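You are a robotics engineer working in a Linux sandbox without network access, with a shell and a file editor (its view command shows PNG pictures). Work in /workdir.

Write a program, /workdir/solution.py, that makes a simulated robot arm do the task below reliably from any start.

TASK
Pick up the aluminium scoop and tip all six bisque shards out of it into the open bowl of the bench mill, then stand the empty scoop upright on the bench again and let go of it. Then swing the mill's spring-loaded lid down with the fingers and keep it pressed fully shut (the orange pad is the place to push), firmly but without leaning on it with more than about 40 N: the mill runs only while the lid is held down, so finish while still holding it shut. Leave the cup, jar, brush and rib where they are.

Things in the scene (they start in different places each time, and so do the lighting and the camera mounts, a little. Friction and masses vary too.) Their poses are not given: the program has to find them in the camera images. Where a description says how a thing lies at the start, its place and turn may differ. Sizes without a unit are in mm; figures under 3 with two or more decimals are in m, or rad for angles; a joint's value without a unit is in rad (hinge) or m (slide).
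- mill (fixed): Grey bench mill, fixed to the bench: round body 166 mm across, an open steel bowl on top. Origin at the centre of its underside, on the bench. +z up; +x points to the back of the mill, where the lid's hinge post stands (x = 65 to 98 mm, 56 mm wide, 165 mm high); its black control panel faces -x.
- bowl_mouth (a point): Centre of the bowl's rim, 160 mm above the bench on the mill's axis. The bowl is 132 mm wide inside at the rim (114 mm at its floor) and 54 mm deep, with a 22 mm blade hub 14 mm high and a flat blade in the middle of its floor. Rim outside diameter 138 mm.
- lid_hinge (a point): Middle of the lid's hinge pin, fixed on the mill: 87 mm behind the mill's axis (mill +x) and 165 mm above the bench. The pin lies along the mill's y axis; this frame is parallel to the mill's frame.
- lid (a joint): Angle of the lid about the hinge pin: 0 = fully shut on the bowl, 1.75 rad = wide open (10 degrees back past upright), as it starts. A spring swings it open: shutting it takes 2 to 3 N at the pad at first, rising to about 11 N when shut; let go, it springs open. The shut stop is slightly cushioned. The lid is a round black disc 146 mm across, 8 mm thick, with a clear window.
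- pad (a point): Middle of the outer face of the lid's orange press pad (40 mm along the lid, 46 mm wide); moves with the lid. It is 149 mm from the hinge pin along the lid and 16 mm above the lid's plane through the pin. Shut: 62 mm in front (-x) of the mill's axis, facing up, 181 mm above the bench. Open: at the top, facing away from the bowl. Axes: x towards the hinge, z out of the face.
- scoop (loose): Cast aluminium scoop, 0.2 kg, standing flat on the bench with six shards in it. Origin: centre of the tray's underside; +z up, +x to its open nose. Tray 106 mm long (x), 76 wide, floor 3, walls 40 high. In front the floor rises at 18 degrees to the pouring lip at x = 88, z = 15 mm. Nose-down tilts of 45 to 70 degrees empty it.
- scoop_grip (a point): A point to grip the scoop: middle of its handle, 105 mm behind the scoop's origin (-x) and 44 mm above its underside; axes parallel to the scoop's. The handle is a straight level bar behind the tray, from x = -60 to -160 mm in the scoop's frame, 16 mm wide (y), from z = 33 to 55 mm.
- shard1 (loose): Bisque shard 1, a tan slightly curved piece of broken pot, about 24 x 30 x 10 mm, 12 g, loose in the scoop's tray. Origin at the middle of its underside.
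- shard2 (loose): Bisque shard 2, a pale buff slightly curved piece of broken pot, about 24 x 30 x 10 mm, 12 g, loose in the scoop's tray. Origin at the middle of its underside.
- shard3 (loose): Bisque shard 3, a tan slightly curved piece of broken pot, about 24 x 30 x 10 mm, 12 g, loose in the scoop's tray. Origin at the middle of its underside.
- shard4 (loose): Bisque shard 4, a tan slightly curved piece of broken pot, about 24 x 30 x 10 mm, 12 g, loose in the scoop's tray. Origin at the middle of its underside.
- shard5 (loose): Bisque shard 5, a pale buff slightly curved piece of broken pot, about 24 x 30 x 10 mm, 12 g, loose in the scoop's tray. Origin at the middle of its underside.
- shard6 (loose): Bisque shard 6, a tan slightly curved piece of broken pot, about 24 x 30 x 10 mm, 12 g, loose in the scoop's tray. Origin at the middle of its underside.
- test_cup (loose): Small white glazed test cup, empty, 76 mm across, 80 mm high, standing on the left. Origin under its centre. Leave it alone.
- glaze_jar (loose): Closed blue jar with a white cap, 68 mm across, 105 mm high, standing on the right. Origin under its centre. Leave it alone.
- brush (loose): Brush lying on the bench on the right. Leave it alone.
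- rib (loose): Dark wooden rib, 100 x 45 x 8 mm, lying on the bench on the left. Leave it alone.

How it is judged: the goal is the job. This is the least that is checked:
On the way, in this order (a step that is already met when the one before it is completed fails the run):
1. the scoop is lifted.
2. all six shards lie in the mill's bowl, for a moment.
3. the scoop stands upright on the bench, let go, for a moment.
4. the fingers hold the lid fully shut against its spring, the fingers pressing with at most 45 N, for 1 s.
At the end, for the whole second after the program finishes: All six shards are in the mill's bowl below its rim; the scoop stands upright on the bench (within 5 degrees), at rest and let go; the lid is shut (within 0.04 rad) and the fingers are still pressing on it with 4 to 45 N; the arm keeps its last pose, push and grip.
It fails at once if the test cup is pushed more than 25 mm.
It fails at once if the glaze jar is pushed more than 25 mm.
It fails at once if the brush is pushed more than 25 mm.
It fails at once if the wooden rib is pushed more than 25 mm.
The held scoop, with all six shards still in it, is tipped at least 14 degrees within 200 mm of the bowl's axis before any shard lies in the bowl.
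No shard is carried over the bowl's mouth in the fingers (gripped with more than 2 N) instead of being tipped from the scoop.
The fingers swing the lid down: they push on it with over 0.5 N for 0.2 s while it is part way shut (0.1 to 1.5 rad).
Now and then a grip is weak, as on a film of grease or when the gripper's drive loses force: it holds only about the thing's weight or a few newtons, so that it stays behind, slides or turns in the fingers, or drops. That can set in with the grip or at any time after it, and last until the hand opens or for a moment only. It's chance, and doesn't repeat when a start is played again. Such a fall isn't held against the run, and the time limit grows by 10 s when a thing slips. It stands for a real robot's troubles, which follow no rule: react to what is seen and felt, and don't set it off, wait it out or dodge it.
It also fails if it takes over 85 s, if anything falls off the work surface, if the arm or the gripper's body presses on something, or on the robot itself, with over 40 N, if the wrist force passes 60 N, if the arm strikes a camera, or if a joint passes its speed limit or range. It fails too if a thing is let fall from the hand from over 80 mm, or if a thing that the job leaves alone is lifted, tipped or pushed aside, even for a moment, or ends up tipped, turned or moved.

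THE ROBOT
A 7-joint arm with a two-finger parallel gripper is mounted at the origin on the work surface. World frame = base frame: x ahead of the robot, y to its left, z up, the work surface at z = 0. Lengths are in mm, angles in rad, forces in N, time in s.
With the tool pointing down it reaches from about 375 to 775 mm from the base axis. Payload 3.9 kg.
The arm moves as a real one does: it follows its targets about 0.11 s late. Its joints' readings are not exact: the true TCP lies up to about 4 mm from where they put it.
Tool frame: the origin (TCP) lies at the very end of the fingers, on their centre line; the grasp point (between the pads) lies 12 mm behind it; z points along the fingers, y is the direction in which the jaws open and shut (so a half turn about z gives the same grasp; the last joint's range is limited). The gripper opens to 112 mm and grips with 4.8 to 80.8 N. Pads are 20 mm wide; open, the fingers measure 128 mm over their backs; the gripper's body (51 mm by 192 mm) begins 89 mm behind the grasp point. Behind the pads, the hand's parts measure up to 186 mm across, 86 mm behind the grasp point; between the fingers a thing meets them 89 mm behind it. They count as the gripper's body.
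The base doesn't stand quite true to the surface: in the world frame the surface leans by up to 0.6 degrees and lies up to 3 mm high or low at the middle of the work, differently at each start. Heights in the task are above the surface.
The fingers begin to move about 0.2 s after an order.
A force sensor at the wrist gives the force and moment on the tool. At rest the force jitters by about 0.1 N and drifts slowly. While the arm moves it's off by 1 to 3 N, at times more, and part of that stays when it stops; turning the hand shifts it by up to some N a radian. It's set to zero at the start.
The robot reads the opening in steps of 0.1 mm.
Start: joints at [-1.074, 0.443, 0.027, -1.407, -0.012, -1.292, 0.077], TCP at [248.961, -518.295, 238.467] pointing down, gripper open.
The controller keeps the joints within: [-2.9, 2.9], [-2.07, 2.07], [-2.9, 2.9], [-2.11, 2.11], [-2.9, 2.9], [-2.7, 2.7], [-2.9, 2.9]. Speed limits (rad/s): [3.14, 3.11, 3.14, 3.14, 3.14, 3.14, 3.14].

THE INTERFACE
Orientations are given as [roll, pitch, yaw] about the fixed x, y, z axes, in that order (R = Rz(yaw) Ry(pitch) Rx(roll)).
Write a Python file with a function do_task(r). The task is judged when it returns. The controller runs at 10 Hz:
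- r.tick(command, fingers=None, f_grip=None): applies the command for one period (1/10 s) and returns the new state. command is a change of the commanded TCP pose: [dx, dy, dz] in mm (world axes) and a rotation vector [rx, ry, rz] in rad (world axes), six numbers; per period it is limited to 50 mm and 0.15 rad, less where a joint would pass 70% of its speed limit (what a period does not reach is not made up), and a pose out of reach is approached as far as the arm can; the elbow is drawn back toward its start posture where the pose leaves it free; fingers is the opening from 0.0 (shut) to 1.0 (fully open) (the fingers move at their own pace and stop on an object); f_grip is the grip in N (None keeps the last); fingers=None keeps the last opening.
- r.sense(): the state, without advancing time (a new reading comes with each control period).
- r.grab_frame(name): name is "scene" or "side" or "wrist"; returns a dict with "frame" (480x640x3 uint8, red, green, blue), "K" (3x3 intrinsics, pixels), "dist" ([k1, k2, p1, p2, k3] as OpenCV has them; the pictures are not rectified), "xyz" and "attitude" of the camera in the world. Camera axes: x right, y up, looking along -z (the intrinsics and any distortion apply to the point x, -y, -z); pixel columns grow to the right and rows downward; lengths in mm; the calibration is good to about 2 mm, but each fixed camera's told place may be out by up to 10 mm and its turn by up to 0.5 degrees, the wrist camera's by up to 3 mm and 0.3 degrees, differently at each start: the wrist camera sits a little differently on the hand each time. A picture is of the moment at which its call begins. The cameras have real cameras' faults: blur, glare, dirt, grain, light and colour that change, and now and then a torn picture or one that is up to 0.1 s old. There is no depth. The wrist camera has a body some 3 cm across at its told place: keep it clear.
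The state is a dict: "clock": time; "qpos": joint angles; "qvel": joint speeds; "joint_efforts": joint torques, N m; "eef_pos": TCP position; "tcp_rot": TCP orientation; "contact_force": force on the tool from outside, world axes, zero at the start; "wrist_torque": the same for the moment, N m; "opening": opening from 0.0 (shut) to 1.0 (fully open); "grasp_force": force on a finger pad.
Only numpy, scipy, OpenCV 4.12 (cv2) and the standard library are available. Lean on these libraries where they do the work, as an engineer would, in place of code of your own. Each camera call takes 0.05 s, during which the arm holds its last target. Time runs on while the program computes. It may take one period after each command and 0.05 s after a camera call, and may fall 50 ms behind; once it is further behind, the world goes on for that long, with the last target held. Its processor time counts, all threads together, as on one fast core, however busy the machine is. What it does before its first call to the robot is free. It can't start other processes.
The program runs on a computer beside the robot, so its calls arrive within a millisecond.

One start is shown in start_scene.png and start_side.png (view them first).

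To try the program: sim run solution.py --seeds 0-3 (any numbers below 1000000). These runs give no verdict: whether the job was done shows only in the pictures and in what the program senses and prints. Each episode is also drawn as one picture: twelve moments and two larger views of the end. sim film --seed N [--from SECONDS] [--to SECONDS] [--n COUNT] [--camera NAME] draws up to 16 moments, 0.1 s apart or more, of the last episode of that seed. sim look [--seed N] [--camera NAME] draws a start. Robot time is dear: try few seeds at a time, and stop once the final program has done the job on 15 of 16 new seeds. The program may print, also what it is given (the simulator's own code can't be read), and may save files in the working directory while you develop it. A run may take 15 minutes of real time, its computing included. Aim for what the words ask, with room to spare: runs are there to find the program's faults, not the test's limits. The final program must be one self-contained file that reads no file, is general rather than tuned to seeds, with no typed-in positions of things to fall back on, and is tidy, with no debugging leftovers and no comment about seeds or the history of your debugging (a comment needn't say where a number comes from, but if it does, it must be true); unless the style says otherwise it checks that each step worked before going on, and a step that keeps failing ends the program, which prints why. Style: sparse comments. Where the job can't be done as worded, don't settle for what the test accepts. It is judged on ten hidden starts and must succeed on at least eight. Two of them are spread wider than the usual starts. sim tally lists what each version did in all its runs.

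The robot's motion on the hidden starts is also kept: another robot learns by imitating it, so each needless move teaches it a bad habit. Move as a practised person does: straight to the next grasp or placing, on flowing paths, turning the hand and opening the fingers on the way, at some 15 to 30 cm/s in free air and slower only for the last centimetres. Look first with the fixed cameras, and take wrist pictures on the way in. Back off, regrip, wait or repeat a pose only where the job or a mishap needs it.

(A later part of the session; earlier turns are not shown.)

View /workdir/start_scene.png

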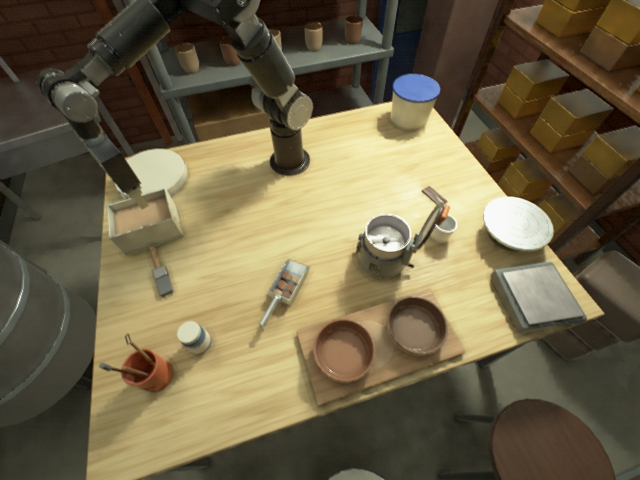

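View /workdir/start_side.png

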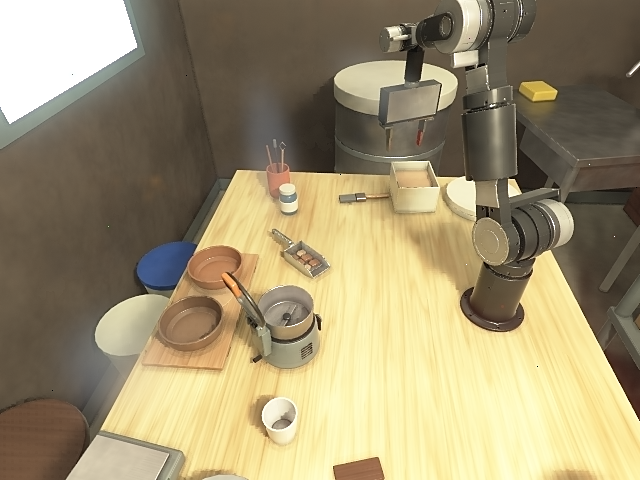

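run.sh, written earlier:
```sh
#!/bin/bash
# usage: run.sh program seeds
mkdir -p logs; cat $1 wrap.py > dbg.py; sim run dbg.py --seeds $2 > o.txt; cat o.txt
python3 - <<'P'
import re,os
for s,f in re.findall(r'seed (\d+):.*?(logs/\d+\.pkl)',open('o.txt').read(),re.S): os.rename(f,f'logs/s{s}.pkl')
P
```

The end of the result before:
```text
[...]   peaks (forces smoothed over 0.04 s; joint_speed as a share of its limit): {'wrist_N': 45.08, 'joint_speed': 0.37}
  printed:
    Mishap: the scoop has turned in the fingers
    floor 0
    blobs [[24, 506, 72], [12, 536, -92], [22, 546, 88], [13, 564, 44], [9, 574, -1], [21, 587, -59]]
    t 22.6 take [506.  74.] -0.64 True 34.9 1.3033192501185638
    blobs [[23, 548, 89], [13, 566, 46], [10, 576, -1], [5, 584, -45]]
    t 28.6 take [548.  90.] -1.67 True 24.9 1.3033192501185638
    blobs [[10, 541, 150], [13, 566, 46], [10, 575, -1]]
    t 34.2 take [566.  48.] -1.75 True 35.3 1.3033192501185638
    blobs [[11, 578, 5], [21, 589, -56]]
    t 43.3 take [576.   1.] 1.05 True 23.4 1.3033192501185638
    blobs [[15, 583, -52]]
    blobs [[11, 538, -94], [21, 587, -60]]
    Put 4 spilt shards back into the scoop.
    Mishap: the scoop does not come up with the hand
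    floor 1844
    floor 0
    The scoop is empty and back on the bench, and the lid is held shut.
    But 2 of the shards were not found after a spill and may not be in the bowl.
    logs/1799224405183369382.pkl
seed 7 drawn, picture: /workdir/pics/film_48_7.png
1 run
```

```bash
cd /workdir && wc -l solution.py && sed -n 1,440p solution.py
```

```bash
cd /workdir && sed -n '441,$p' solution.py; cat run.sh; cat dbg.py
```

```text
853 solution.py
"""Tip the scoop's shards into the mill, stand the scoop back on the bench, and hold the mill's lid shut."""
import cv2
import numpy as np
from scipy import ndimage
from scipy.spatial import ConvexHull
from scipy.spatial.distance import cdist
from scipy.spatial.transform import Rotation as Rot

cv2.setNumThreads(1)

UP = np.array([0.0, 0.0, 1.0])
SHOULDER, HAND_LENGTH = 277 * UP, 351.0
STRETCH = (495.0, 815.0)  # comfortable distances from shoulder to wrist
HAND_MOMENT = 1.45  # N m on the wrist from the hand's own weight when it is held level

RIM_Z, PAD_Z, LID_OPEN = 160.0, 181.0, 1.75
HINGE = np.array([87.0, 0.0, 165.0])

GRIP = np.array([-88.0, 0.0, 28.0])  # TCP in the scoop's frame
PIVOT = GRIP + 12 * UP
LIP = np.array([88.0, 0.0, 15.0])
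SHARD_AREA = 600.0
AJAR, FIRM, EASY, PRESS = 0.45, 75.0, 12.0, 20.0

CELL = 4.0
GRID = np.dstack(np.meshgrid(np.arange(200, 850, CELL), np.arange(-520, 520, CELL), indexing="ij"))
TURN = np.linspace(0, 2 * np.pi, 41)


class Failed(Exception):
    """The job cannot go on."""


class Mishap(Exception):
    """A step went wrong and may be tried again."""


# Geometry

def wrap(angle):
    return (angle + np.pi) % (2 * np.pi) - np.pi


def place(pose, pts):
    """World points of a thing standing at pose (x, y, yaw). Poses may be stacked."""
    pose, pts = np.asarray(pose, np.float32), np.asarray(pts, np.float32)
    x, y, yaw = (pose[..., i, None] if pts.ndim > 1 else pose[..., i] for i in range(3))
    c, s = np.cos(yaw), np.sin(yaw)
    x, y = x + c * pts[..., 0] - s * pts[..., 1], y + s * pts[..., 0] + c * pts[..., 1]
    return np.stack([x, y, np.broadcast_to(pts[..., 2], x.shape)], -1)


def lattice(*axes):
    return np.stack(np.meshgrid(*axes, indexing="ij"), -1).reshape(-1, len(axes)).astype(float)


def on_lid(angle, along, out, across=0.0):
    """Points of the lid in the mill's frame."""
    c, s = np.cos(angle), np.sin(angle)
    return HINGE + np.stack(np.broadcast_arrays(out * s - along * c, across, along * s + out * c), -1)


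def in_hand(pts, droop=0.0):
    """Points of the held scoop in the tool frame; droop is its nose-down turn between the fingers."""
    return (Rot.from_euler("y", droop).apply(pts - PIVOT) + PIVOT - GRIP) * [-1, 1, -1]


def hand(yaw, tilt=0.0):
    """Fingers down, tool x along yaw; a tilt lowers the nose of a held scoop."""
    return Rot.from_euler("xyz", [np.pi, -tilt, yaw])


def within_reach(p, R):
    """R, leant towards or away from the base as far as the arm's reach demands."""
    axis = np.array([p[1], -p[0], 0]) / np.hypot(p[0], p[1])
    for _ in range(3):
        stretch = np.linalg.norm(p - R.apply(HAND_LENGTH * UP) - SHOULDER)
        R = Rot.from_rotvec(axis * (stretch - np.clip(stretch, *STRETCH)) / (0.8 * HAND_LENGTH)) * R
    return R


def ring(radius, z):
    return np.c_[radius * np.cos(TURN), radius * np.sin(TURN), np.full_like(TURN, z)]


def lid_ring(radius):
    return on_lid(LID_OPEN, 87 + radius * np.cos(TURN), 0.0, radius * np.sin(TURN))


def outline(*curves, step):
    """Evenly spaced points on polylines, and for each a second point a little further along."""
    pts, ahead = [], []
    for curve in curves:
        curve = np.asarray(curve, float)
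        for a, b in zip(curve[:-1], curve[1:]):
            length = np.linalg.norm(b - a)
            n = max(1, round(length / step))
            pts.append(a + (np.arange(n)[:, None] + 0.5) / n * (b - a))
            ahead.append(pts[-1] + (b - a) / length)
    return np.vstack(pts), np.vstack(ahead)


# Edge models; a curve that is repeated counts for more.
WALLS = [(88, 38, 17), (53, 38, 40), (-53, 38, 40), (-53, -38, 40), (53, -38, 40), (88, -38, 17), (88, 38, 17)]
BUTT = [(-158, -6, 47), (-160, -3, 47), (-160, 3, 47), (-158, 6, 47)]
RIM = outline(ring(68, RIM_Z), step=12)
MILL = outline(ring(68, RIM_Z), ring(68, RIM_Z), lid_ring(74), lid_ring(60), step=12)
SCOOP = outline(WALLS, [(-60, 8, 52), (-160, 8, 52), (-160, -8, 52), (-60, -8, 52)], step=6)
SCOOP_NEAR = outline(WALLS, [(-50, -35, 40), (-50, 35, 40)], *[BUTT] * 5,
                     *([(-62, y, 48), (-156, y, 48)] for y in (-8, 8)),
                     *([(-53, 14 * s, 0), (-53, 38 * s, 0)] for s in (-1, 1)), step=4)
HANDLE = outline(*([(-112, y, 47), (-154, y, 47)] for y in (-8, 8)), *[BUTT] * 3, step=2.5)
DROOPS = np.radians(np.arange(0, 86, 2))
HANDLE_TURNED = [np.array([in_hand(pts, d) for d in DROOPS]) for pts in HANDLE]
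PAD = np.array([on_lid(LID_OPEN, along, 12, across) for along, across in lattice((137, 149, 161), (-14, 0, 14))])

# Points for keeping clear of the mill.
MILL_TOP = np.vstack([ring(70, 165), ring(35, 165), lid_ring(77), on_lid(LID_OPEN, 169, 16, np.array([-23, 0, 23]))])
HAND = np.vstack([lattice((-12, 12), (-20, 0, 20), [0]), lattice((-26, 26), range(-96, 97, 24), [-98]), [(71, 0, -175)]])
OPEN_HAND = np.vstack([HAND, lattice([0], (-40, 40), [0])])
SOLE = np.vstack([lattice((-53, -18, 18, 53), (-38, 0, 38), [0]), lattice([88], (-38, 0, 38), [12]),
                  lattice((-120, -160), [0], [33])])


# Vision

def edge_field(feat):
    """Contrast-normalised edge strength times (cos, sin) of twice the gradient's angle."""
    gx, gy = cv2.Sobel(feat, -1, 1, 0), cv2.Sobel(feat, -1, 0, 1)
    xx, yy, xy = (cv2.transform(a * b, np.ones((1, 3))) for a, b in ((gx, gx), (gy, gy), (gx, gy)))
    energy = xx + yy
    scale = cv2.sqrt((energy + 0.02) * (cv2.blur(energy, (11, 11)) + 0.3 * energy + 0.25))
    return cv2.merge([(xx - yy) / scale, 2 * xy / scale])


class View:
    """A calibrated picture, or the median of three."""

    def __init__(self, shots):
        shot = shots[0]
        self.K, self.dist, self.xyz = (np.asarray(shot[key], np.float32) for key in ("K", "dist", "xyz"))
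        self.R = np.float32(Rot.from_euler("xyz", shot["attitude"]).as_matrix() * [1, -1, -1])
        rgb = shot["frame"]
        if len(shots) == 3:
            a, b, c = (s["frame"] for s in shots)
            rgb = np.maximum(np.minimum(a, b), np.minimum(np.maximum(a, b), c))
        log = cv2.log(cv2.GaussianBlur(rgb.astype(np.float32), (5, 5), 0.9) + 12)
        # Channels: brightness, yellowness, redness.
        self.feat = cv2.transform(log, np.float32([[0.3, 0.5, 0.2], [1, 1, -2], [2, -2, 0]]))
        self.edges = edge_field(self.feat)
        self.clear = np.ones(rgb.shape[:2], np.uint8)

    def project(self, pts):
        c = (np.asarray(pts, np.float32) - self.xyz) @ self.R
        x, y = c[..., 0] / c[..., 2], c[..., 1] / c[..., 2]
        r2 = np.minimum(x * x + y * y, 2)
        k = 1 + r2 * (self.dist[0] + r2 * self.dist[1])
        return np.stack([x * k * self.K[0, 0] + self.K[0, 2], y * k * self.K[1, 1] + self.K[1, 2]], -1)

    def sample(self, image, pts):
        return cv2.remap(image, self.project(pts), None, cv2.INTER_LINEAR)

    def hide(self, pts):
        hull = cv2.convexHull(self.project(pts[(pts - self.xyz) @ self.R[:, 2] > 30]).astype(np.int32))
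        cv2.fillConvexPoly(self.edges, hull, (0, 0))
        cv2.fillConvexPoly(self.clear, hull, 0)

    def agreement(self, pts, ahead):
        """How well each row of edge points lies on the picture's edges."""
        uv = self.project(pts)
        tx, ty = np.moveaxis(self.project(ahead) - uv, -1, 0)
        e = cv2.remap(self.edges, uv, None, cv2.INTER_LINEAR)
        return ((e[..., 0] * (ty * ty - tx * tx) - e[..., 1] * 2 * tx * ty) / (tx * tx + ty * ty + 1e-9)).mean(-1)

    def match(self, model, poses):
        return self.agreement(place(poses, model[0]), place(poses, model[1]))

    def fit(self, model, pose, reach, swing):
        """Best pose near the given one, and its score."""
        for n in (max(2, round(reach / 3)), 2, 2):
            shifts = np.linspace(-reach, reach, 2 * n + 1)
            poses = pose + lattice(shifts, shifts, np.unique(np.linspace(-swing, swing, 5)))
            score = self.match(model, poses)
            pose = poses[score.argmax()]
            reach, swing = 0.9 * reach / n, 0.45 * swing
        return pose, float(score.max())

    def plan(self, z):
        """The features as seen from straight above, on the plane at height z."""
        return self.sample(self.feat, np.dstack([GRID, np.full(GRID.shape[:2], z)]))


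def sweep(views, model, z, yaws):
    """The likeliest poses, over the whole work area, of a model that is nearly flat at height z."""
    half = int(np.linalg.norm(model[0][:, :2], axis=1).max() / CELL) + 2
    fields = [cv2.split(cv2.GaussianBlur(edge_field(v.plan(z)), (0, 0), 0.7)) for v in views]
    maps = []
    for yaw in yaws:
        p, q = (place((0, 0, yaw), pts)[:, :2] for pts in model)
        cell = tuple(np.round(p / CELL + half).astype(int).T)
        angle = 2 * np.arctan2(*(q - p).T)
        kernels = np.zeros((2, 2 * half + 1, 2 * half + 1), np.float32)
        np.add.at(kernels[0], cell, -np.cos(angle) / len(p))
        np.add.at(kernels[1], cell, -np.sin(angle) / len(p))
        # Dilation lets the cameras disagree by their calibration error.
        maps.append(sum(cv2.dilate(sum(cv2.filter2D(f, -1, k) for f, k in zip(field, kernels)), np.ones((5, 5)))
                        for field in fields))
    best, which = cv2.GaussianBlur(np.max(maps, 0), (3, 3), 0), np.argmax(maps, 0)
    for _ in range(4):
        i, j = np.unravel_index(best.argmax(), best.shape)
        yield np.array([*GRID[i, j], yaws[which[i, j]]])
        best[max(i - 12, 0):i + 13, max(j - 12, 0):j + 13] = -1


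def find_mill(views):
    """Pose and score in each view: the rim gives the place, the lid and its orange pad the turn."""
    yaws, options = np.arange(0, 2 * np.pi, 0.04), []
    for guess in sweep(views, RIM, RIM_Z, [0.0]):
        rims, score = [v.fit(RIM, guess, 20, 0)[0][:2] for v in views], 0
        for view, rim in zip(views, rims):
            poses = lattice(rim[:1], rim[1:], yaws)
            red = view.sample(view.feat, place(poses, PAD))[..., 2].mean(-1)
            score = score + view.match(MILL, poses) + 0.5 * np.clip(red - np.median(red), 0, 0.6)
        options.append((score.max(), *np.mean(rims, 0), yaws[score.argmax()]))
    return [v.fit(MILL, np.array(max(options)[1:]), 22, 0.05) for v in views]


def find_scoop(views):
    options = ([v.fit(SCOOP, guess, 18, 0.12) for v in views]
               for guess in sweep(views, SCOOP, 42, np.arange(0, 2 * np.pi, np.pi / 20)))
    return max(options, key=lambda fits: sum(score for _, score in fits))


def consensus(fits):
    """Mean pose of the fits that can be trusted, or None."""
    if max(score for _, score in fits) > 0.52:
        return np.mean([pose for pose, score in fits if score > 0.4], 0)


def covered_floor(view, scoop):
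    """Area in mm2 of the tray's floor that has the warm colour of clay rather than that of metal."""
    def warmth(xs, ys, z):
        pts = place(scoop, lattice(xs, ys, [z])).reshape(len(xs), len(ys), 3)
        return view.sample(view.feat, pts) @ [0, 0.5, 0.25], view.sample(view.clear, pts) > 0

    floor, floor_seen = warmth(range(-36, 80, 2), range(-30, 31, 2), 8)
    bench, bench_seen = warmth(range(-150, -60, 5), (-60, -45, -30, 30, 45, 60), 0)
    if not floor_seen.any() or not bench_seen.any():
        raise Failed("the scoop's tray cannot be seen")
    metal = np.percentile(floor[floor_seen], 3)
    clay = floor_seen & (floor > metal + max(0.65 * (np.median(bench[bench_seen]) - metal), 0.15))
    return 4 * int(cv2.morphologyEx(clay.astype(np.uint8), cv2.MORPH_OPEN, np.ones((6, 6)), borderValue=0).sum())


def clay_tint(colour):
    """How much a (yellowness, redness) difference from the wood looks like clay."""
    return colour[..., 1] - 0.75 * colour[..., 0]


def not_wood(view):
    """Cells of the work area where a fixed camera sees something other than bare bench, with a margin."""
    colour = cv2.GaussianBlur(view.plan(5)[..., 1:], (0, 0), 0.9)
    colour -= np.median(colour[:len(colour) * 2 // 3], (0, 1))
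    marks = ndimage.binary_opening((np.abs(clay_tint(colour)) > 0.08) | (colour[..., 0] < -0.45))
    return ndimage.binary_fill_holes(ndimage.binary_dilation(marks, np.ones((7, 7))))


def lookup(cells, xy):
    return ndimage.map_coordinates(cells, np.moveaxis((xy - GRID[0, 0]) / CELL, -1, 0), order=0, cval=1)


def under_scoop(scoop, xy, margin):
    x, y = np.moveaxis((xy - scoop[:2]) @ Rot.from_euler("z", scoop[2]).as_matrix()[:2, :2], -1, 0)
    return (x < 88 + margin) & (x > -160 - margin) & (np.abs(y) < np.where(x > -53 - margin, 38, 8) + margin)


class Patch:
    """A square of the bench in a wrist picture, in 2 mm cells, sorted into loose clay and things to avoid."""

    def __init__(self, view, centre, half, clutter, scoop):
        steps = np.arange(-half, half, 2)
        pts = lattice(centre[0] + steps, centre[1] + steps, [8]).reshape(len(steps), len(steps), 3)
        self.xy = pts[..., :2]
        self.scoop = under_scoop(scoop, self.xy, 4)
        self.avoid = lookup(clutter, self.xy) | self.scoop
        seen = (view.sample(view.clear, pts) > 0) & ~self.avoid
        feat = view.sample(view.feat, pts)
        colour = feat[..., 1:]
        nearest = ndimage.distance_transform_edt(~seen[3::6, 3::6], return_distances=False, return_indices=True)
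        wood = cv2.resize(ndimage.median_filter(colour[3::6, 3::6][tuple(nearest)], (11, 11, 1)), seen.shape)
        colour = cv2.GaussianBlur((colour - wood) * seen[..., None], (0, 0), 0.9)
        self.tint = clay_tint(colour)
        self.avoid |= ndimage.binary_dilation(colour[..., 0] < -0.5, iterations=2)
        # A pale shard can have the wood's own colour, but not its grain: it shows as a ring of edges.
        dx, dy = np.mgrid[-20:21:2, -20:21:2]
        band, angle = np.exp(-((np.hypot(dx, dy) - 13) / 2.5) ** 2), 2 * np.arctan2(dx, dy)
        field = cv2.split(edge_field(feat) * seen[..., None])
        rings = sum(cv2.filter2D(f, -1, k * band / band.sum()) for f, k in zip(field, (np.cos(angle), np.sin(angle))))
        centres = (rings > 0.42) & (rings == ndimage.maximum_filter(rings, 11)) & (self.tint < 0.1)
        self.tint = np.maximum(self.tint, 0.1 * ndimage.binary_dilation(centres, np.hypot(dx, dy) < 13))
        self.clay = ndimage.binary_opening((self.tint > 0.06) & seen & ~self.avoid, np.ones((3, 3)))

    def blobs(self, spill):
        """(evidence, x, y) of each patch of clay that could be a shard or a few from the spill."""
        labels, count = ndimage.label(self.clay)
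        fringe, found = ndimage.binary_dilation(self.avoid, iterations=2), []
        for mask in (labels == i + 1 for i in range(count)):
            if 35 < mask.sum() < 900 and fringe[mask].mean() < 0.15:
                xy = self.xy[mask].mean(0)
                nearness = np.exp(-(np.linalg.norm(xy - spill) / 330) ** 2) * (np.linalg.norm(xy) > 340)
                found.append((self.tint[mask].mean() * min(mask.sum(), 150) * nearness, *xy))
        return [blob for blob in found if blob[0] > 4]

    def grasp(self, near, yaws, present):
        """Place and hand yaw with the most clay between the fingers and least under them, or None."""
        dx, dy = np.mgrid[-36:37:2, -36:37:2]
        far = np.linalg.norm(self.xy - near, axis=-1) > 40
        best = 10, None
        for yaw in yaws:
            along, across = np.abs([dx * np.cos(yaw) + dy * np.sin(yaw), dy * np.cos(yaw) - dx * np.sin(yaw)])
            between = np.clip(1 - (across / 15) ** 2, 0, 1) * np.clip(1 - (along / 21) ** 2, 0, 1)
            under = (along < 12) & (across > 20) & (across < 34)
            score = cv2.filter2D(np.float32(self.clay), -1, between - under)
            score -= cv2.filter2D(np.float32(0.15 * self.avoid + 20 * self.scoop), -1, 1.0 * under)
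            score -= 1e3 * far + 5 * abs(yaw - present)
            if score.max() > best[0]:
                best = score.max(), (self.xy.reshape(-1, 2)[score.argmax()], yaw)
        return best[1]


# Motion

class Arm:
    """Streams targets through a smoothing filter, which rounds corners and ramps the speed."""
    TAPS = np.array([1, 2, 3, 3, 2, 1]) / 12

    def __init__(self, r):
        self.r, self.state = r, r.sense()
        self.fingers = self.grip = None
        self.sent = self.pose()
        self.jump(*self.sent)

    def pose(self):
        return np.array(self.state["eef_pos"]), Rot.from_euler("xyz", self.state["tcp_rot"])

    @property
    def force(self):
        return np.array(self.state["contact_force"])

    @property
    def moment(self):
        """Moment about the jaw axis, less that of the hand's weight."""
        torque, up = self.pose()[1].inv().apply([self.state["wrist_torque"], UP])
        return torque[1] + HAND_MOMENT * up[0]

    @property
    def gap(self):
        return 112 * self.state["opening"]

    def jump(self, p, R):
        """Sets the target without smoothing."""
        self.p, self.R = p, R
        self.recent = [(p, R)] * len(self.TAPS)

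    def step(self, p=None, R=None):
        self.p, self.R = self.p if p is None else p, self.R if R is None else R
        self.recent = self.recent[1:] + [(self.p, self.R)]
        p = self.TAPS @ np.array([t[0] for t in self.recent])
        R = Rot.concatenate([t[1] for t in self.recent]).mean(self.TAPS)
        move = np.r_[p - self.sent[0], (R * self.sent[1].inv()).as_rotvec()]
        self.state = self.r.tick(move, fingers=self.fingers, f_grip=self.grip)
        self.sent = p, R

    def follow(self, targets, watch=None):
        for target in targets:
            self.step(*target)
            if watch:
                watch()

    def hold(self, periods, watch=None):
        self.follow([()] * periods, watch)

    def halt(self):
        self.jump(*self.sent)
        self.hold(2)

    def go(self, p, R=None, speed=250.0, watch=None):
        p0, R0 = self.p, self.R
        turn = np.zeros(3) if R is None else (R * R0.inv()).as_rotvec()
        n = max(1, round(10 * max(np.linalg.norm(p - p0) / speed, np.linalg.norm(turn) / 1.3)))
        self.follow([(p0 + k * (p - p0), Rot.from_rotvec(k * turn) * R0) for k in np.arange(1, n + 1) / n], watch)

    def route(self, goal, yaw, body, mill, tilt=0.0, floor=0.0):
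        """Targets, one a period, along a line that is straight in plan and arches over the mill where it must."""
        x_axis = self.R.apply([1.0, 0, 0])
        bearing0, bearing1 = np.arctan2(self.p[1], self.p[0]), np.arctan2(goal[1], goal[0])
        yaw0 = bearing0 + wrap(np.arctan2(x_axis[1], x_axis[0]) - bearing0)
        yaw1 = bearing1 + wrap(yaw - bearing1)
        tilt0 = np.arcsin(x_axis[2])

        def attitude(p, s):
            return within_reach(p, hand(yaw0 + s * (yaw1 - yaw0), tilt0 * (1 - s) ** 2 + tilt * s ** 2))

        k = np.linspace(0, 1, 41)
        path = self.p + k[:, None] * (goal - self.p)
        tops = place(mill, MILL_TOP)
        for p, s in zip(path[1:-1], k[1:-1]):
            pts = attitude(p, s).apply(body)
            near = cdist(pts[:, :2] + p[:2], tops[:, :2]) < 36
            p[2] = np.max((tops[:, 2] - pts[:, 2, None])[near] + 30, initial=max(p[2], floor))
        hull = ConvexHull(np.r_[np.c_[k, path[:, 2]], [[0, -1], [1, -1]]]).vertices
        hull = np.sort(hull[hull < len(k)])
        path[:, 2] = np.interp(k, k[hull], path[hull, 2])
        turning = np.hypot(yaw1 - yaw0, tilt - tilt0) / (len(k) - 1) / 0.9
        clock = np.r_[0, np.cumsum(np.maximum(np.linalg.norm(np.diff(path, axis=0), axis=1) / 250, turning + 1e-6))]
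        for t in np.linspace(0, clock[-1], max(1, round(10 * clock[-1])) + 1)[1:]:
            p = np.array([np.interp(t, clock, c) for c in path.T])
            yield p, attitude(p, np.interp(t, clock, k))


# The job

class Job:
    def __init__(self, r):
        self.r, self.arm = r, Arm(r)
        self.mill = self.scoop = self.first_views = self.first_fits = self.first_place = self.seat = None
        self.droop, self.moments, self.bench, self.missing = 0.0, [], None, 0

    def run(self):
        self.survey()
        for _ in range(4):
            if self.deliver():
                break
        else:
            raise Failed("the scoop could not be emptied into the mill")
        for _ in range(3):
            try:
                return self.shut_lid()
            except Mishap as why:
                print("Mishap:", why)
```

```text
                self.arm.halt()
                self.arm.go(self.arm.p + 60 * UP, speed=120)
        raise Failed("the lid could not be held shut")

    def deliver(self):
        """One go at emptying the scoop and standing it back; True if that worked."""
        arm, tipped = self.arm, False
        try:
            self.pick()
            self.carry()
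            self.tip()
            tipped = True
        except Mishap as why:
            print("Mishap:", why)
            arm.halt()
        aloft = arm.fingers == 0 and arm.p[2] > GRIP[2] + 70
        spill = (arm.p + arm.R.apply(in_hand(LIP)) / 2)[:2] if aloft and (self.droop or not tipped) else None
        if aloft and not tipped and arm.gap > 8:
            self.droop = DROOPS[-1]
            self.scoop = self.clear_place(spill)
        self.put_back(aloft)
        # More of the tray comes into view as the hand moves off.
        arm.follow(self.route_to_lid()[:3] if tipped else [()] * 3)
        load = self.inspect()
        gathered = 0 if spill is None else self.gather(spill)
        if spill is not None and not tipped:
            self.missing += max(0, 6 - gathered - round(load / SHARD_AREA))
        return tipped and not gathered and load < SHARD_AREA / 3

    # Looking

    def fixed_views(self):
        return [View([self.r.grab_frame(name) for _ in range(3)]) for name in ("scene", "side")]

    def wrist_view(self):
        view = View([self.r.grab_frame("wrist")])
        p, R = self.arm.pose()
        view.hide(p + R.apply(lattice((-26, 25), (-96, 0, 96), (-101, -98))))
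        finger = np.array([(x, y + self.arm.gap / 2, z) for x in (-11, 11)
                           for y, z in ((-2, 2), (11, 2), (-2, -70), (22, -70))])
        for side in (-1, 1):
            view.hide(p + R.apply(finger * [1, side, 1]))
        return view

    def survey(self):
        for _ in range(3):
            self.first_views = self.fixed_views()
            self.first_fits = find_mill(self.first_views), find_scoop(self.first_views)
            self.mill, self.scoop = map(consensus, self.first_fits)
            if self.mill is not None and self.scoop is not None:
                self.first_place = self.scoop
                return
        raise Failed("the fixed cameras do not show both the mill and the scoop")

    def anchor_mill(self):
        """Takes each fixed camera's error on the scoop, now known from close up, off its fix of the mill."""
        self.mill[:2] = np.mean([(mill + 0.9 * (self.scoop - scoop) * (scoop_score > 0.4))[:2]
                                 for (mill, score), (scoop, scoop_score) in zip(*self.first_fits) if score > 0.4], 0)
        self.first_fits = None

    def handle_scores(self, model):
        view = View([self.r.grab_frame("wrist")])
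        p, R = self.arm.pose()
        return view.agreement(*(p + pts @ R.as_matrix().T for pts in model))

    def has_turned(self):
        """Updates the droop if two wrist pictures clearly show the handle at another angle."""
        for _ in range(2):
            scores = self.handle_scores([pts + self.seat for pts in HANDLE_TURNED])
            droop = DROOPS[scores.argmax()]
            if abs(droop - self.droop) < 0.13 or np.interp(self.droop, DROOPS, scores) > 0.7 * scores.max():
                return False
        self.droop = droop
        return True

    # Feeling

    def check_held(self):
        if self.arm.gap < 8:
            raise Mishap("the scoop has left the fingers")

    def check_level(self):
        """Looks at the handle whenever the load's moment or the grip sags."""
        self.check_held()
        self.moments.append(self.arm.moment)
        sag = len(self.moments) > 5 and np.median(self.moments[-9:-3]) - max(self.moments[-2:]) > 0.08
        if (sag or self.arm.state["grasp_force"] < FIRM / 2) and self.has_turned():
            raise Mishap("the scoop has turned in the fingers")

    def guard(self, limit):
        rest = self.arm.force

        def watch():
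            if np.linalg.norm(self.arm.force - rest) > limit:
                raise Mishap("the hand has met something")
        return watch

    # The scoop

    def home(self, height=0.0):
        return place(self.scoop, GRIP) + height * UP, hand(self.scoop[2] + np.pi)

    def pick(self):
        arm = self.arm
        arm.fingers, arm.grip, self.droop, self.seat = AJAR, FIRM, 0.0, None
        arm.follow(arm.route(self.home(170)[0], self.scoop[2] + np.pi, OPEN_HAND, self.mill))
        seen = []
        for height in (135, 95, 60):
            arm.go(*self.home(height), speed=190)
            pose, score = self.wrist_view().fit(SCOOP_NEAR, self.scoop, 12 if seen else 21, 0.06)
            if score > 0.33:
                seen.append(pose)
                self.scoop = np.median(seen, 0)
        if seen and self.first_fits:
            self.anchor_mill()
        watch = self.guard(12)
        arm.go(*self.home(30), speed=150, watch=watch)
        arm.go(*self.home(), speed=100, watch=watch)
        arm.hold(2, watch)

        arm.fingers, unloaded = 0.0, []
        while len(unloaded) < 12 and arm.state["grasp_force"] < FIRM / 2:
            unloaded.append(arm.moment)
            arm.step()
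        if arm.state["grasp_force"] < FIRM / 2 or not 13 < arm.gap < 20:
            raise Mishap("no firm grip on the handle")
        seats = lattice(np.arange(-12, 12.1, 0.5), np.arange(-5, 5.1, 0.5), (-5, 0, 5))[:, None]
        self.seat = seats[self.handle_scores([in_hand(pts) + seats for pts in HANDLE]).argmax()]

        self.moments = []

        def check_weight():
            self.check_held()
            if arm.pose()[0][2] > GRIP[2] + 4:
                self.moments.append(arm.moment)
                if len(self.moments) > 1 and max(self.moments[-2:]) < np.median(unloaded) + 0.08:
                    raise Mishap("the scoop does not come up with the hand")
        arm.go(*self.home(30), speed=100, watch=check_weight)
        arm.go(*self.home(130), speed=200, watch=check_weight)

    def pour_pose(self, degrees):
        """Hand pose that tilts the scoop so far, its lip just short of the bowl's centre."""
        # Pouring across the line to the base keeps the wrist at an even reach.
        headings = np.arctan2(self.mill[1], self.mill[0]) + np.radians([-90, -105, 90, 105])
        heading = next(h for h in headings if abs(wrap(h - self.mill[2])) > 1.3)
        tilt = np.radians(degrees) - self.droop
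        lip = place((*self.mill[:2], heading), (20, 0, np.interp(degrees, (10, 30, 62), (200, 178, 164))))
        return lip - hand(heading, tilt).apply(in_hand(LIP, self.droop)), heading, tilt

    def carry(self):
        """Brings the scoop to the bowl, making up for a small turn in the fingers."""
        arm = self.arm
        for _ in range(3):
            try:
                goal, heading, tilt = self.pour_pose(6)
                body = np.vstack([HAND, in_hand(SOLE, self.droop)])
                floor = GRIP[2] + 130 - in_hand(LIP)[2] + in_hand(LIP, self.droop)[2]
                targets = list(arm.route(goal, heading, body, self.mill, tilt, floor))
                for part in (targets[:1], targets[1:]):
                    arm.follow(part, self.check_level)
                    if self.has_turned():
                        raise Mishap("the scoop has turned in the fingers")
                return
            except Mishap as why:
                arm.halt()
                self.check_held()
                self.moments = []
                if self.has_turned() or self.droop > 0.42:
                    raise
                print("Mishap:", why)
        raise Mishap("the scoop keeps turning in the fingers")

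    def tip(self):
        poses = map(self.pour_pose, np.r_[np.arange(8, 62, 2.7), [62] * 7, np.arange(57, 26, -6)])
        self.arm.follow(((p, hand(yaw, tilt)) for p, yaw, tilt in poses), self.check_held)
        self.moments = []
        self.has_turned()

    def resting_pose(self, droop):
        """Hand pose, fingers down, at which the scoop touches its place on the bench with this droop."""
        p, R = self.home()
        shift = in_hand(LIP)[0] - in_hand(LIP, droop)[0], 0, in_hand(LIP)[2] - in_hand(SOLE, droop)[:, 2].max() + LIP[2]
        return p + R.apply(shift), R

    def bring_home(self):
        """Brings the scoop to just above its place; one that may be swinging is laid down nose first."""
        arm = self.arm
        droops = np.arange(1.6, 0.1, -0.075) if self.droop else [0.0]
        body = np.vstack([HAND, in_hand(SOLE)] + [in_hand(SOLE, d) for d in droops[::4]])
        p, R = self.resting_pose(droops[0])
        p[2] = max(self.resting_pose(d)[0][2] for d in droops)
        watch = self.check_held if self.droop else self.check_level
        arm.follow(arm.route(p + 130 * UP, self.scoop[2] + np.pi, body, self.mill, floor=p[2] + 130), watch)
        if not self.droop and self.has_turned():
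            raise Mishap("the scoop has turned in the fingers")
        arm.go(p + 20 * UP, R, speed=200, watch=self.check_held)
        if self.droop:
            arm.grip = EASY
            arm.go(p, speed=100)
            arm.follow(map(self.resting_pose, droops), self.check_held)

    def put_back(self, aloft):
        arm = self.arm
        for _ in range(2 if aloft else 0):
            try:
                self.check_held()
                self.bring_home()
                break
            except Mishap as why:
                print("Mishap:", why)
                arm.halt()
        held = arm.fingers == 0 and arm.gap > 8
        if held:
            arm.grip = arm.grip if aloft else EASY
            try:
                watch = self.guard(14)
                arm.go(*self.home(), speed=60, watch=watch)
                arm.hold(4, watch)
            except Mishap:
                arm.grip = EASY
                arm.halt()
                arm.go(*self.home(), speed=30)
                arm.hold(4)
        arm.fingers = AJAR
        arm.hold(4)
        if np.linalg.norm((arm.p - self.home()[0])[:2]) < 40:
            arm.go(*self.home(200))
        else:
            self.seek_scoop()

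    def seek_scoop(self):
        self.scoop = consensus(find_scoop(self.fixed_views()))
        if self.scoop is None:
            raise Failed("the scoop is not standing upright on the bench")
        self.arm.follow(self.arm.route(self.home(200)[0], self.scoop[2] + np.pi, OPEN_HAND, self.mill))
        self.arm.hold(3)

    def inspect(self):
        """Sees that the scoop stands on the bench; returns the area that shards cover in it."""
        for attempt in range(4):
            if attempt == 2:
                self.seek_scoop()
            view = self.wrist_view()
            pose, score = view.fit(SCOOP_NEAR, self.scoop, 18, 0.08)
            if score > 0.33:
                self.scoop = pose
                return covered_floor(view, pose)
            self.arm.hold(1)
        raise Failed("the scoop is not standing upright on the bench")

    # Spilt shards

    def clutter(self):
        """Cells that held something other than the scoop at the start."""
        return np.all([not_wood(view) for view in self.first_views], 0) & ~under_scoop(self.first_place, GRID, 30)

    def clear_place(self, spill):
        """A pose on bare bench for the scoop, near a spill but not in it; failing that, its old place."""
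        poses = lattice(GRID[::5, 0, 0], GRID[0, ::5, 1], self.scoop[2:])
        poses = poses[np.abs(np.linalg.norm(place(poses, GRIP)[:, :2], axis=1) - 580) < 140]
        cover = place(poses, lattice(range(-170, 131, 20), range(-60, 61, 20), [0]))[..., :2]
        poses = poses[~lookup(self.clutter(), cover).any(1) & (np.linalg.norm(cover - spill, axis=-1).min(1) > 110)]
        mill = place(self.mill, MILL_TOP)[:, :2]
        poses = [p for p in poses if cdist(place(p, [GRIP, LIP])[:, :2], mill).min() > 150]
        return min(poses, key=lambda p: np.linalg.norm(p[:2] - spill), default=self.scoop)

    def patch(self, centre, half, clutter):
        view = self.wrist_view()
        view.hide(place(self.mill, np.vstack([ring(88, 0), ring(75, 165)])))
        view.hide(place(self.mill, np.vstack([MILL_TOP[2 * len(TURN):], lattice((65, 125), (-30, 30), [0])])))
        view.hide(place(self.scoop, lattice((-56, 92), (-41, 41), (0, 42))))
        view.hide(place(self.scoop, lattice((-163, -56), (-10, 10), (33, 55))))
        return Patch(view, centre, half, clutter, self.scoop)

    def gather(self, spill):
        """Puts the shards that lie on the bench back into the scoop; returns how many."""
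        arm, clutter, count = self.arm, self.clutter(), 0
        for centre in ((2 * spill + self.scoop[:2]) / 3, 0.8 * spill):
            arm.follow(arm.route(np.r_[centre, 400], np.arctan2(centre[1], centre[0]), OPEN_HAND, self.mill))
            arm.hold(4)
            spots = self.patch(centre, 400, clutter).blobs(spill)
            while spots and count < 6 and arm.state["clock"] < 66:
                spot = np.array(max(spots)[1:])
                spots = [s for s in spots if np.linalg.norm(s[1:] - spot) > 40]
                yaws = self.free_yaws(spot)
                if not len(yaws):
                    continue
                yaw = yaws[np.abs(wrap(yaws - arm.R.as_euler("xyz")[2])).argmin()]
                arm.follow(arm.route(np.r_[spot, 125], yaw, OPEN_HAND, self.mill, floor=125))
                arm.hold(3)
                patch = self.patch(spot, 120, clutter)
                grasp = patch.grasp(spot, yaws, yaw)
                if grasp is None:
                    continue
                if self.take_shard(*grasp) and self.stow_shard(count):
                    count += 1
                    patch.clay &= np.linalg.norm(patch.xy - grasp[0], axis=-1) > 19
                spots += [s for s in patch.blobs(spill) if all(np.hypot(s[1] - x, s[2] - y) > 25 for _, x, y in spots)]
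            if count in (0, 6) or arm.state["clock"] > 62:
                break
        print(f"Put {count} spilt shards back into the scoop.")
        return count

    def free_yaws(self, spot):
        """The widest range of hand yaws over which the gripper's body clears the mill."""
        mill = place(self.mill, np.vstack([MILL_TOP, ring(83, 105)]))
        level = -HAND[:, 2, None] < mill[:, 2] + 5
        yaws = np.arctan2(spot[1], spot[0]) + np.radians(np.arange(-105, 106, 15))
        gaps = np.array([cdist(hand(yaw).apply(HAND)[:, :2] + spot, mill[:, :2])[level].min() for yaw in yaws])
        runs, count = ndimage.label(gaps > 25)
        return max((yaws[runs == i + 1] for i in range(count)), key=len, default=[])

    def take_shard(self, xy, yaw):
        arm = self.arm
        arm.fingers, arm.grip = 0.39, 20.0
        R = within_reach(np.r_[xy, 0], hand(yaw))
        free = arm.force[2]
        arm.go(np.r_[xy, 70], R)
        # The first time, feel for the bench; after that, stop just above it.
        slow, stop = (13, -15) if self.bench is None else (self.bench + 6, self.bench + 2)
        while arm.force[2] < free + 5 and arm.pose()[0][2] > stop + 0.5 and arm.p[2] > stop - 3:
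< truncated lines 322-988 >
...pts) + seats for pts in HANDLE]).argmax()]

        self.moments = []

        def check_weight():
            self.check_held()
            if arm.pose()[0][2] > GRIP[2] + 4:
                self.moments.append(arm.moment)
                if len(self.moments) > 1 and max(self.moments[-2:]) < np.median(unloaded) + 0.08:
                    raise Mishap("the scoop does not come up with the hand")
        arm.go(*self.home(30), speed=100, watch=check_weight)
        arm.go(*self.home(130), speed=200, watch=check_weight)

    def pour_pose(self, degrees):
        """Hand pose that tilts the scoop so far, its lip just short of the bowl's centre."""
        # Pouring across the line to the base keeps the wrist at an even reach.
        headings = np.arctan2(self.mill[1], self.mill[0]) + np.radians([-90, -105, 90, 105])
        heading = next(h for h in headings if abs(wrap(h - self.mill[2])) > 1.3)
        tilt = np.radians(degrees) - self.droop
        lip = place((*self.mill[:2], heading), (20, 0, np.interp(degrees, (10, 30, 62), (200, 178, 164))))
        return lip - hand(heading, tilt).apply(in_hand(LIP, self.droop)), heading, tilt

    def carry(self):
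        """Brings the scoop to the bowl, making up for a small turn in the fingers."""
        arm = self.arm
        for _ in range(3):
            try:
                goal, heading, tilt = self.pour_pose(6)
                body = np.vstack([HAND, in_hand(SOLE, self.droop)])
                floor = GRIP[2] + 130 - in_hand(LIP)[2] + in_hand(LIP, self.droop)[2]
                targets = list(arm.route(goal, heading, body, self.mill, tilt, floor))
                for part in (targets[:1], targets[1:]):
                    arm.follow(part, self.check_level)
                    if self.has_turned():
                        raise Mishap("the scoop has turned in the fingers")
                return
            except Mishap as why:
                arm.halt()
                self.check_held()
                self.moments = []
                if self.has_turned() or self.droop > 0.42:
                    raise
                print("Mishap:", why)
        raise Mishap("the scoop keeps turning in the fingers")

    def tip(self):
        poses = map(self.pour_pose, np.r_[np.arange(8, 62, 2.7), [62] * 7, np.arange(57, 26, -6)])
        self.arm.follow(((p, hand(yaw, tilt)) for p, yaw, tilt in poses), self.check_held)
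        self.moments = []
        self.has_turned()

    def resting_pose(self, droop):
        """Hand pose, fingers down, at which the scoop touches its place on the bench with this droop."""
        p, R = self.home()
        shift = in_hand(LIP)[0] - in_hand(LIP, droop)[0], 0, in_hand(LIP)[2] - in_hand(SOLE, droop)[:, 2].max() + LIP[2]
        return p + R.apply(shift), R

    def bring_home(self):
        """Brings the scoop to just above its place; one that may be swinging is laid down nose first."""
        arm = self.arm
        droops = np.arange(1.6, 0.1, -0.075) if self.droop else [0.0]
        body = np.vstack([HAND, in_hand(SOLE)] + [in_hand(SOLE, d) for d in droops[::4]])
        p, R = self.resting_pose(droops[0])
        p[2] = max(self.resting_pose(d)[0][2] for d in droops)
        watch = self.check_held if self.droop else self.check_level
        arm.follow(arm.route(p + 130 * UP, self.scoop[2] + np.pi, body, self.mill, floor=p[2] + 130), watch)
        if not self.droop and self.has_turned():
            raise Mishap("the scoop has turned in the fingers")
        arm.go(p + 20 * UP, R, speed=200, watch=self.check_held)
        if self.droop:
            arm.grip = EASY
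            arm.go(p, speed=100)
            arm.follow(map(self.resting_pose, droops), self.check_held)

    def put_back(self, aloft):
        arm = self.arm
        for _ in range(2 if aloft else 0):
            try:
                self.check_held()
                self.bring_home()
                break
            except Mishap as why:
                print("Mishap:", why)
                arm.halt()
        held = arm.fingers == 0 and arm.gap > 8
        if held:
            arm.grip = arm.grip if aloft else EASY
            try:
                watch = self.guard(14)
                arm.go(*self.home(), speed=60, watch=watch)
                arm.hold(4, watch)
            except Mishap:
                arm.grip = EASY
                arm.halt()
                arm.go(*self.home(), speed=30)
                arm.hold(4)
        arm.fingers = AJAR
        arm.hold(4)
        if np.linalg.norm((arm.p - self.home()[0])[:2]) < 40:
            arm.go(*self.home(200))
        else:
            self.seek_scoop()

    def seek_scoop(self):
        self.scoop = consensus(find_scoop(self.fixed_views()))
        if self.scoop is None:
            raise Failed("the scoop is not standing upright on the bench")
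        self.arm.follow(self.arm.route(self.home(200)[0], self.scoop[2] + np.pi, OPEN_HAND, self.mill))
        self.arm.hold(3)

    def inspect(self):
        """Sees that the scoop stands on the bench; returns the area that shards cover in it."""
        for attempt in range(4):
            if attempt == 2:
                self.seek_scoop()
            view = self.wrist_view()
            pose, score = view.fit(SCOOP_NEAR, self.scoop, 18, 0.08)
            if score > 0.33:
                self.scoop = pose
                return covered_floor(view, pose)
            self.arm.hold(1)
        raise Failed("the scoop is not standing upright on the bench")

    # Spilt shards

    def clutter(self):
        """Cells that held something other than the scoop at the start."""
        return np.all([not_wood(view) for view in self.first_views], 0) & ~under_scoop(self.first_place, GRID, 30)

    def clear_place(self, spill):
        """A pose on bare bench for the scoop, near a spill but not in it; failing that, its old place."""
        poses = lattice(GRID[::5, 0, 0], GRID[0, ::5, 1], self.scoop[2:])
        poses = poses[np.abs(np.linalg.norm(place(poses, GRIP)[:, :2], axis=1) - 580) < 140]
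        cover = place(poses, lattice(range(-170, 131, 20), range(-60, 61, 20), [0]))[..., :2]
        poses = poses[~lookup(self.clutter(), cover).any(1) & (np.linalg.norm(cover - spill, axis=-1).min(1) > 110)]
        mill = place(self.mill, MILL_TOP)[:, :2]
        poses = [p for p in poses if cdist(place(p, [GRIP, LIP])[:, :2], mill).min() > 150]
        return min(poses, key=lambda p: np.linalg.norm(p[:2] - spill), default=self.scoop)

    def patch(self, centre, half, clutter):
        view = self.wrist_view()
        view.hide(place(self.mill, np.vstack([ring(88, 0), ring(75, 165)])))
        view.hide(place(self.mill, np.vstack([MILL_TOP[2 * len(TURN):], lattice((65, 125), (-30, 30), [0])])))
        view.hide(place(self.scoop, lattice((-56, 92), (-41, 41), (0, 42))))
        view.hide(place(self.scoop, lattice((-163, -56), (-10, 10), (33, 55))))
        return Patch(view, centre, half, clutter, self.scoop)

    def gather(self, spill):
        """Puts the shards that lie on the bench back into the scoop; returns how many."""
        arm, clutter, count = self.arm, self.clutter(), 0
        for centre in ((2 * spill + self.scoop[:2]) / 3, 0.8 * spill):
            arm.follow(arm.route(np.r_[centre, 400], np.arctan2(centre[1], centre[0]), OPEN_HAND, self.mill))
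            arm.hold(4)
            spots = self.patch(centre, 400, clutter).blobs(spill)
            while spots and count < 6 and arm.state["clock"] < 66:
                spot = np.array(max(spots)[1:])
                spots = [s for s in spots if np.linalg.norm(s[1:] - spot) > 40]
                yaws = self.free_yaws(spot)
                if not len(yaws):
                    continue
                yaw = yaws[np.abs(wrap(yaws - arm.R.as_euler("xyz")[2])).argmin()]
                arm.follow(arm.route(np.r_[spot, 125], yaw, OPEN_HAND, self.mill, floor=125))
                arm.hold(3)
                patch = self.patch(spot, 120, clutter)
                grasp = patch.grasp(spot, yaws, yaw)
                if grasp is None:
                    continue
                if self.take_shard(*grasp) and self.stow_shard(count):
                    count += 1
                    patch.clay &= np.linalg.norm(patch.xy - grasp[0], axis=-1) > 19
                spots += [s for s in patch.blobs(spill) if all(np.hypot(s[1] - x, s[2] - y) > 25 for _, x, y in spots)]
            if count in (0, 6) or arm.state["clock"] > 62:
                break
        print(f"Put {count} spilt shards back into the scoop.")
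        return count

    def free_yaws(self, spot):
        """The widest range of hand yaws over which the gripper's body clears the mill."""
        mill = place(self.mill, np.vstack([MILL_TOP, ring(83, 105)]))
        level = -HAND[:, 2, None] < mill[:, 2] + 5
        yaws = np.arctan2(spot[1], spot[0]) + np.radians(np.arange(-105, 106, 15))
        gaps = np.array([cdist(hand(yaw).apply(HAND)[:, :2] + spot, mill[:, :2])[level].min() for yaw in yaws])
        runs, count = ndimage.label(gaps > 25)
        return max((yaws[runs == i + 1] for i in range(count)), key=len, default=[])

    def take_shard(self, xy, yaw):
        arm = self.arm
        arm.fingers, arm.grip = 0.39, 20.0
        R = within_reach(np.r_[xy, 0], hand(yaw))
        free = arm.force[2]
        arm.go(np.r_[xy, 70], R)
        # The first time, feel for the bench; after that, stop just above it.
        slow, stop = (13, -15) if self.bench is None else (self.bench + 6, self.bench + 2)
        while arm.force[2] < free + 5 and arm.pose()[0][2] > stop + 0.5 and arm.p[2] > stop - 3:
            arm.step(arm.p - UP * np.clip(0.3 * (arm.p[2] - slow), 1.3, 12))
        height, gap = arm.pose()[0][2], np.inf
        touched = arm.force[2] >= free + 5
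        if touched and height < (8 if self.bench is None else self.bench):
            self.bench = height
        arm.jump(np.r_[xy, height + 1.5 * touched], R)
        if height < 18:
            arm.fingers = 0.0
            arm.hold(3)
            while gap - arm.gap > 1:
                gap = arm.gap
                arm.step()
        for z in np.linspace(height, 110, 6)[1:]:
            arm.step(np.r_[xy, z])
            if arm.force[2] < free - 6 or not 3 < arm.gap < 40:
                arm.fingers = AJAR
        return arm.fingers == 0

    def stow_shard(self, count):
        arm = self.arm
        goal = place(self.scoop, (16 * (count % 3) - 12, 0, 52)).astype(float)
        yaw = arm.R.as_euler("xyz")[2]
        # Go round the bowl, never over it.
        line = np.linspace(arm.p, goal, 30)[:, :2] - self.mill[:2]
        closest = line[np.linalg.norm(line, axis=1).argmin()]
        if np.linalg.norm(closest) < 115:
            via = self.mill[:2] + 170 * closest / np.linalg.norm(closest)
            arm.follow(arm.route(np.r_[via, 280], yaw, OPEN_HAND, self.mill))
        arm.follow(arm.route(goal + 45 * UP, yaw, OPEN_HAND, self.mill, floor=110))
        arm.go(goal, speed=150)
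        arm.hold(2)
        held = arm.gap >= 3
        arm.fingers = AJAR
        arm.hold(3)
        arm.go(goal + 50 * UP)
        return held

    # The lid

    def pad_pose(self, angle, off=0.0):
        # The leading edge of the shut fingertips, 9 mm from the TCP, rides on the pad.
        p = place(self.mill, on_lid(angle, 154, 16 + off) + [9, 0, 0]).astype(float)
        return p, within_reach(p, hand(self.mill[2] - np.pi / 2))

    def route_to_lid(self):
        return list(self.arm.route(self.pad_pose(LID_OPEN, 62)[0], self.mill[2] - np.pi / 2, HAND, self.mill))

    def shut_lid(self):
        arm = self.arm
        arm.fingers, arm.grip = 0.0, FIRM
        arm.follow(self.route_to_lid())
        seen, forces, watch = [self.mill], [], self.guard(32)
        for off, speed in ((20, 150), (0, 100)):
            arm.go(*self.pad_pose(LID_OPEN, off), speed=speed, watch=lambda: forces.append(arm.force))
            pose, score = self.wrist_view().fit(MILL, self.mill, 12, 0)
            if score > 0.3:
                seen.append(pose)
        self.mill = np.median(seen, 0)
        arm.follow(map(self.pad_pose, np.r_[np.arange(1.66, 0.2, -0.095), 0.16, 0.11, 0.07, 0.05]), watch)
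        arm.hold(3, watch)
        self.press(np.median(forces, 0))

    def press(self, free):
        """Creeps down onto the lid's stop, then trims the push until it is steady."""
        arm = self.arm
        pushes = [arm.force[2] - free[2]]
        for _ in range(80):
            rise = max(pushes[-1] - pushes[-2], 0) if len(pushes) > 1 else 0
            arm.jump(arm.sent[0] + UP * np.clip(0.08 * (pushes[-1] - PRESS) + 0.12 * rise, -0.8, 2.5), arm.sent[1])
            arm.step()
            pushes.append(arm.force[2] - free[2])
            height = arm.pose()[0][2] - PAD_Z
            if height < -15 or np.linalg.norm(arm.force - free) < 3:
                raise Mishap("the fingers are not on the lid")
            if len(pushes) > 12 and all(abs(push - PRESS) < 5 for push in pushes[-12:]):
                if height > 11:
                    raise Mishap("the lid stops short of shut")
                if abs(np.mean(pushes[-4:]) - PRESS) < 1.5:
                    return
        if not 15 < pushes[-1] < 32:
            raise Mishap("the push on the lid does not settle")


def do_task(r):
    job = Job(r)
    try:
        job.run()
        print("The scoop is empty and back on the bench, and the lid is held shut.")
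        if job.missing:
            print(f"But {job.missing} of the shards were not found after a spill and may not be in the bowl.")
    except Failed as why:
        print("Stopped:", why)


_inner = do_task
WEAK=(1.9,0.3)
_cf=covered_floor
def covered_floor(v,p):
    a=_cf(v,p);print('floor',a);return a
_bl=Patch.blobs
def _b(p,k):
    b=_bl(p,k);print('blobs',np.round(b).astype(int).tolist());return b
Patch.blobs=_b
_ts=Job.take_shard
def _t(j,*a):
    k=_ts(j,*a);print('t %.1f take'%j.arm.state['clock'],a[0].round(),round(a[1],2),k,round(j.arm.gap,1),j.bench);return k
Job.take_shard=_t
class _Rec:
    def __init__(s, r): s.r=r; s.log=[]; s.frames=[]
    def sense(s): return s.r.sense()
    def tick(s, c, fingers=None, f_grip=None):
        if WEAK:
            st=s.r.sense()
            if not hasattr(s,'t0') and st['grasp_force']>40: s.t0=st['clock'];s.done=False
            if hasattr(s,'t0') and not s.done:
                if fingers: s.done=True
                elif WEAK[0]<=st['clock']-s.t0<WEAK[0]+WEAK[1]: f_grip=4.8
        st=s.r.tick(c, fingers=fingers, f_grip=f_grip); s.log.append(dict(st,cmd=np.array(c),fingers=fingers)); return st
    def grab_frame(s,n):
        st=s.r.sense(); f=s.r.grab_frame(n); s.frames.append(dict(f,name=n,state=st)); return f
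def do_task(r):
    import pickle,time
    rec=_Rec(r)
    try: _inner(rec)
    finally:
        f='logs/%d.pkl'%time.time_ns(); pickle.dump((rec.log,rec.frames),open(f,'wb')); print(f)
```

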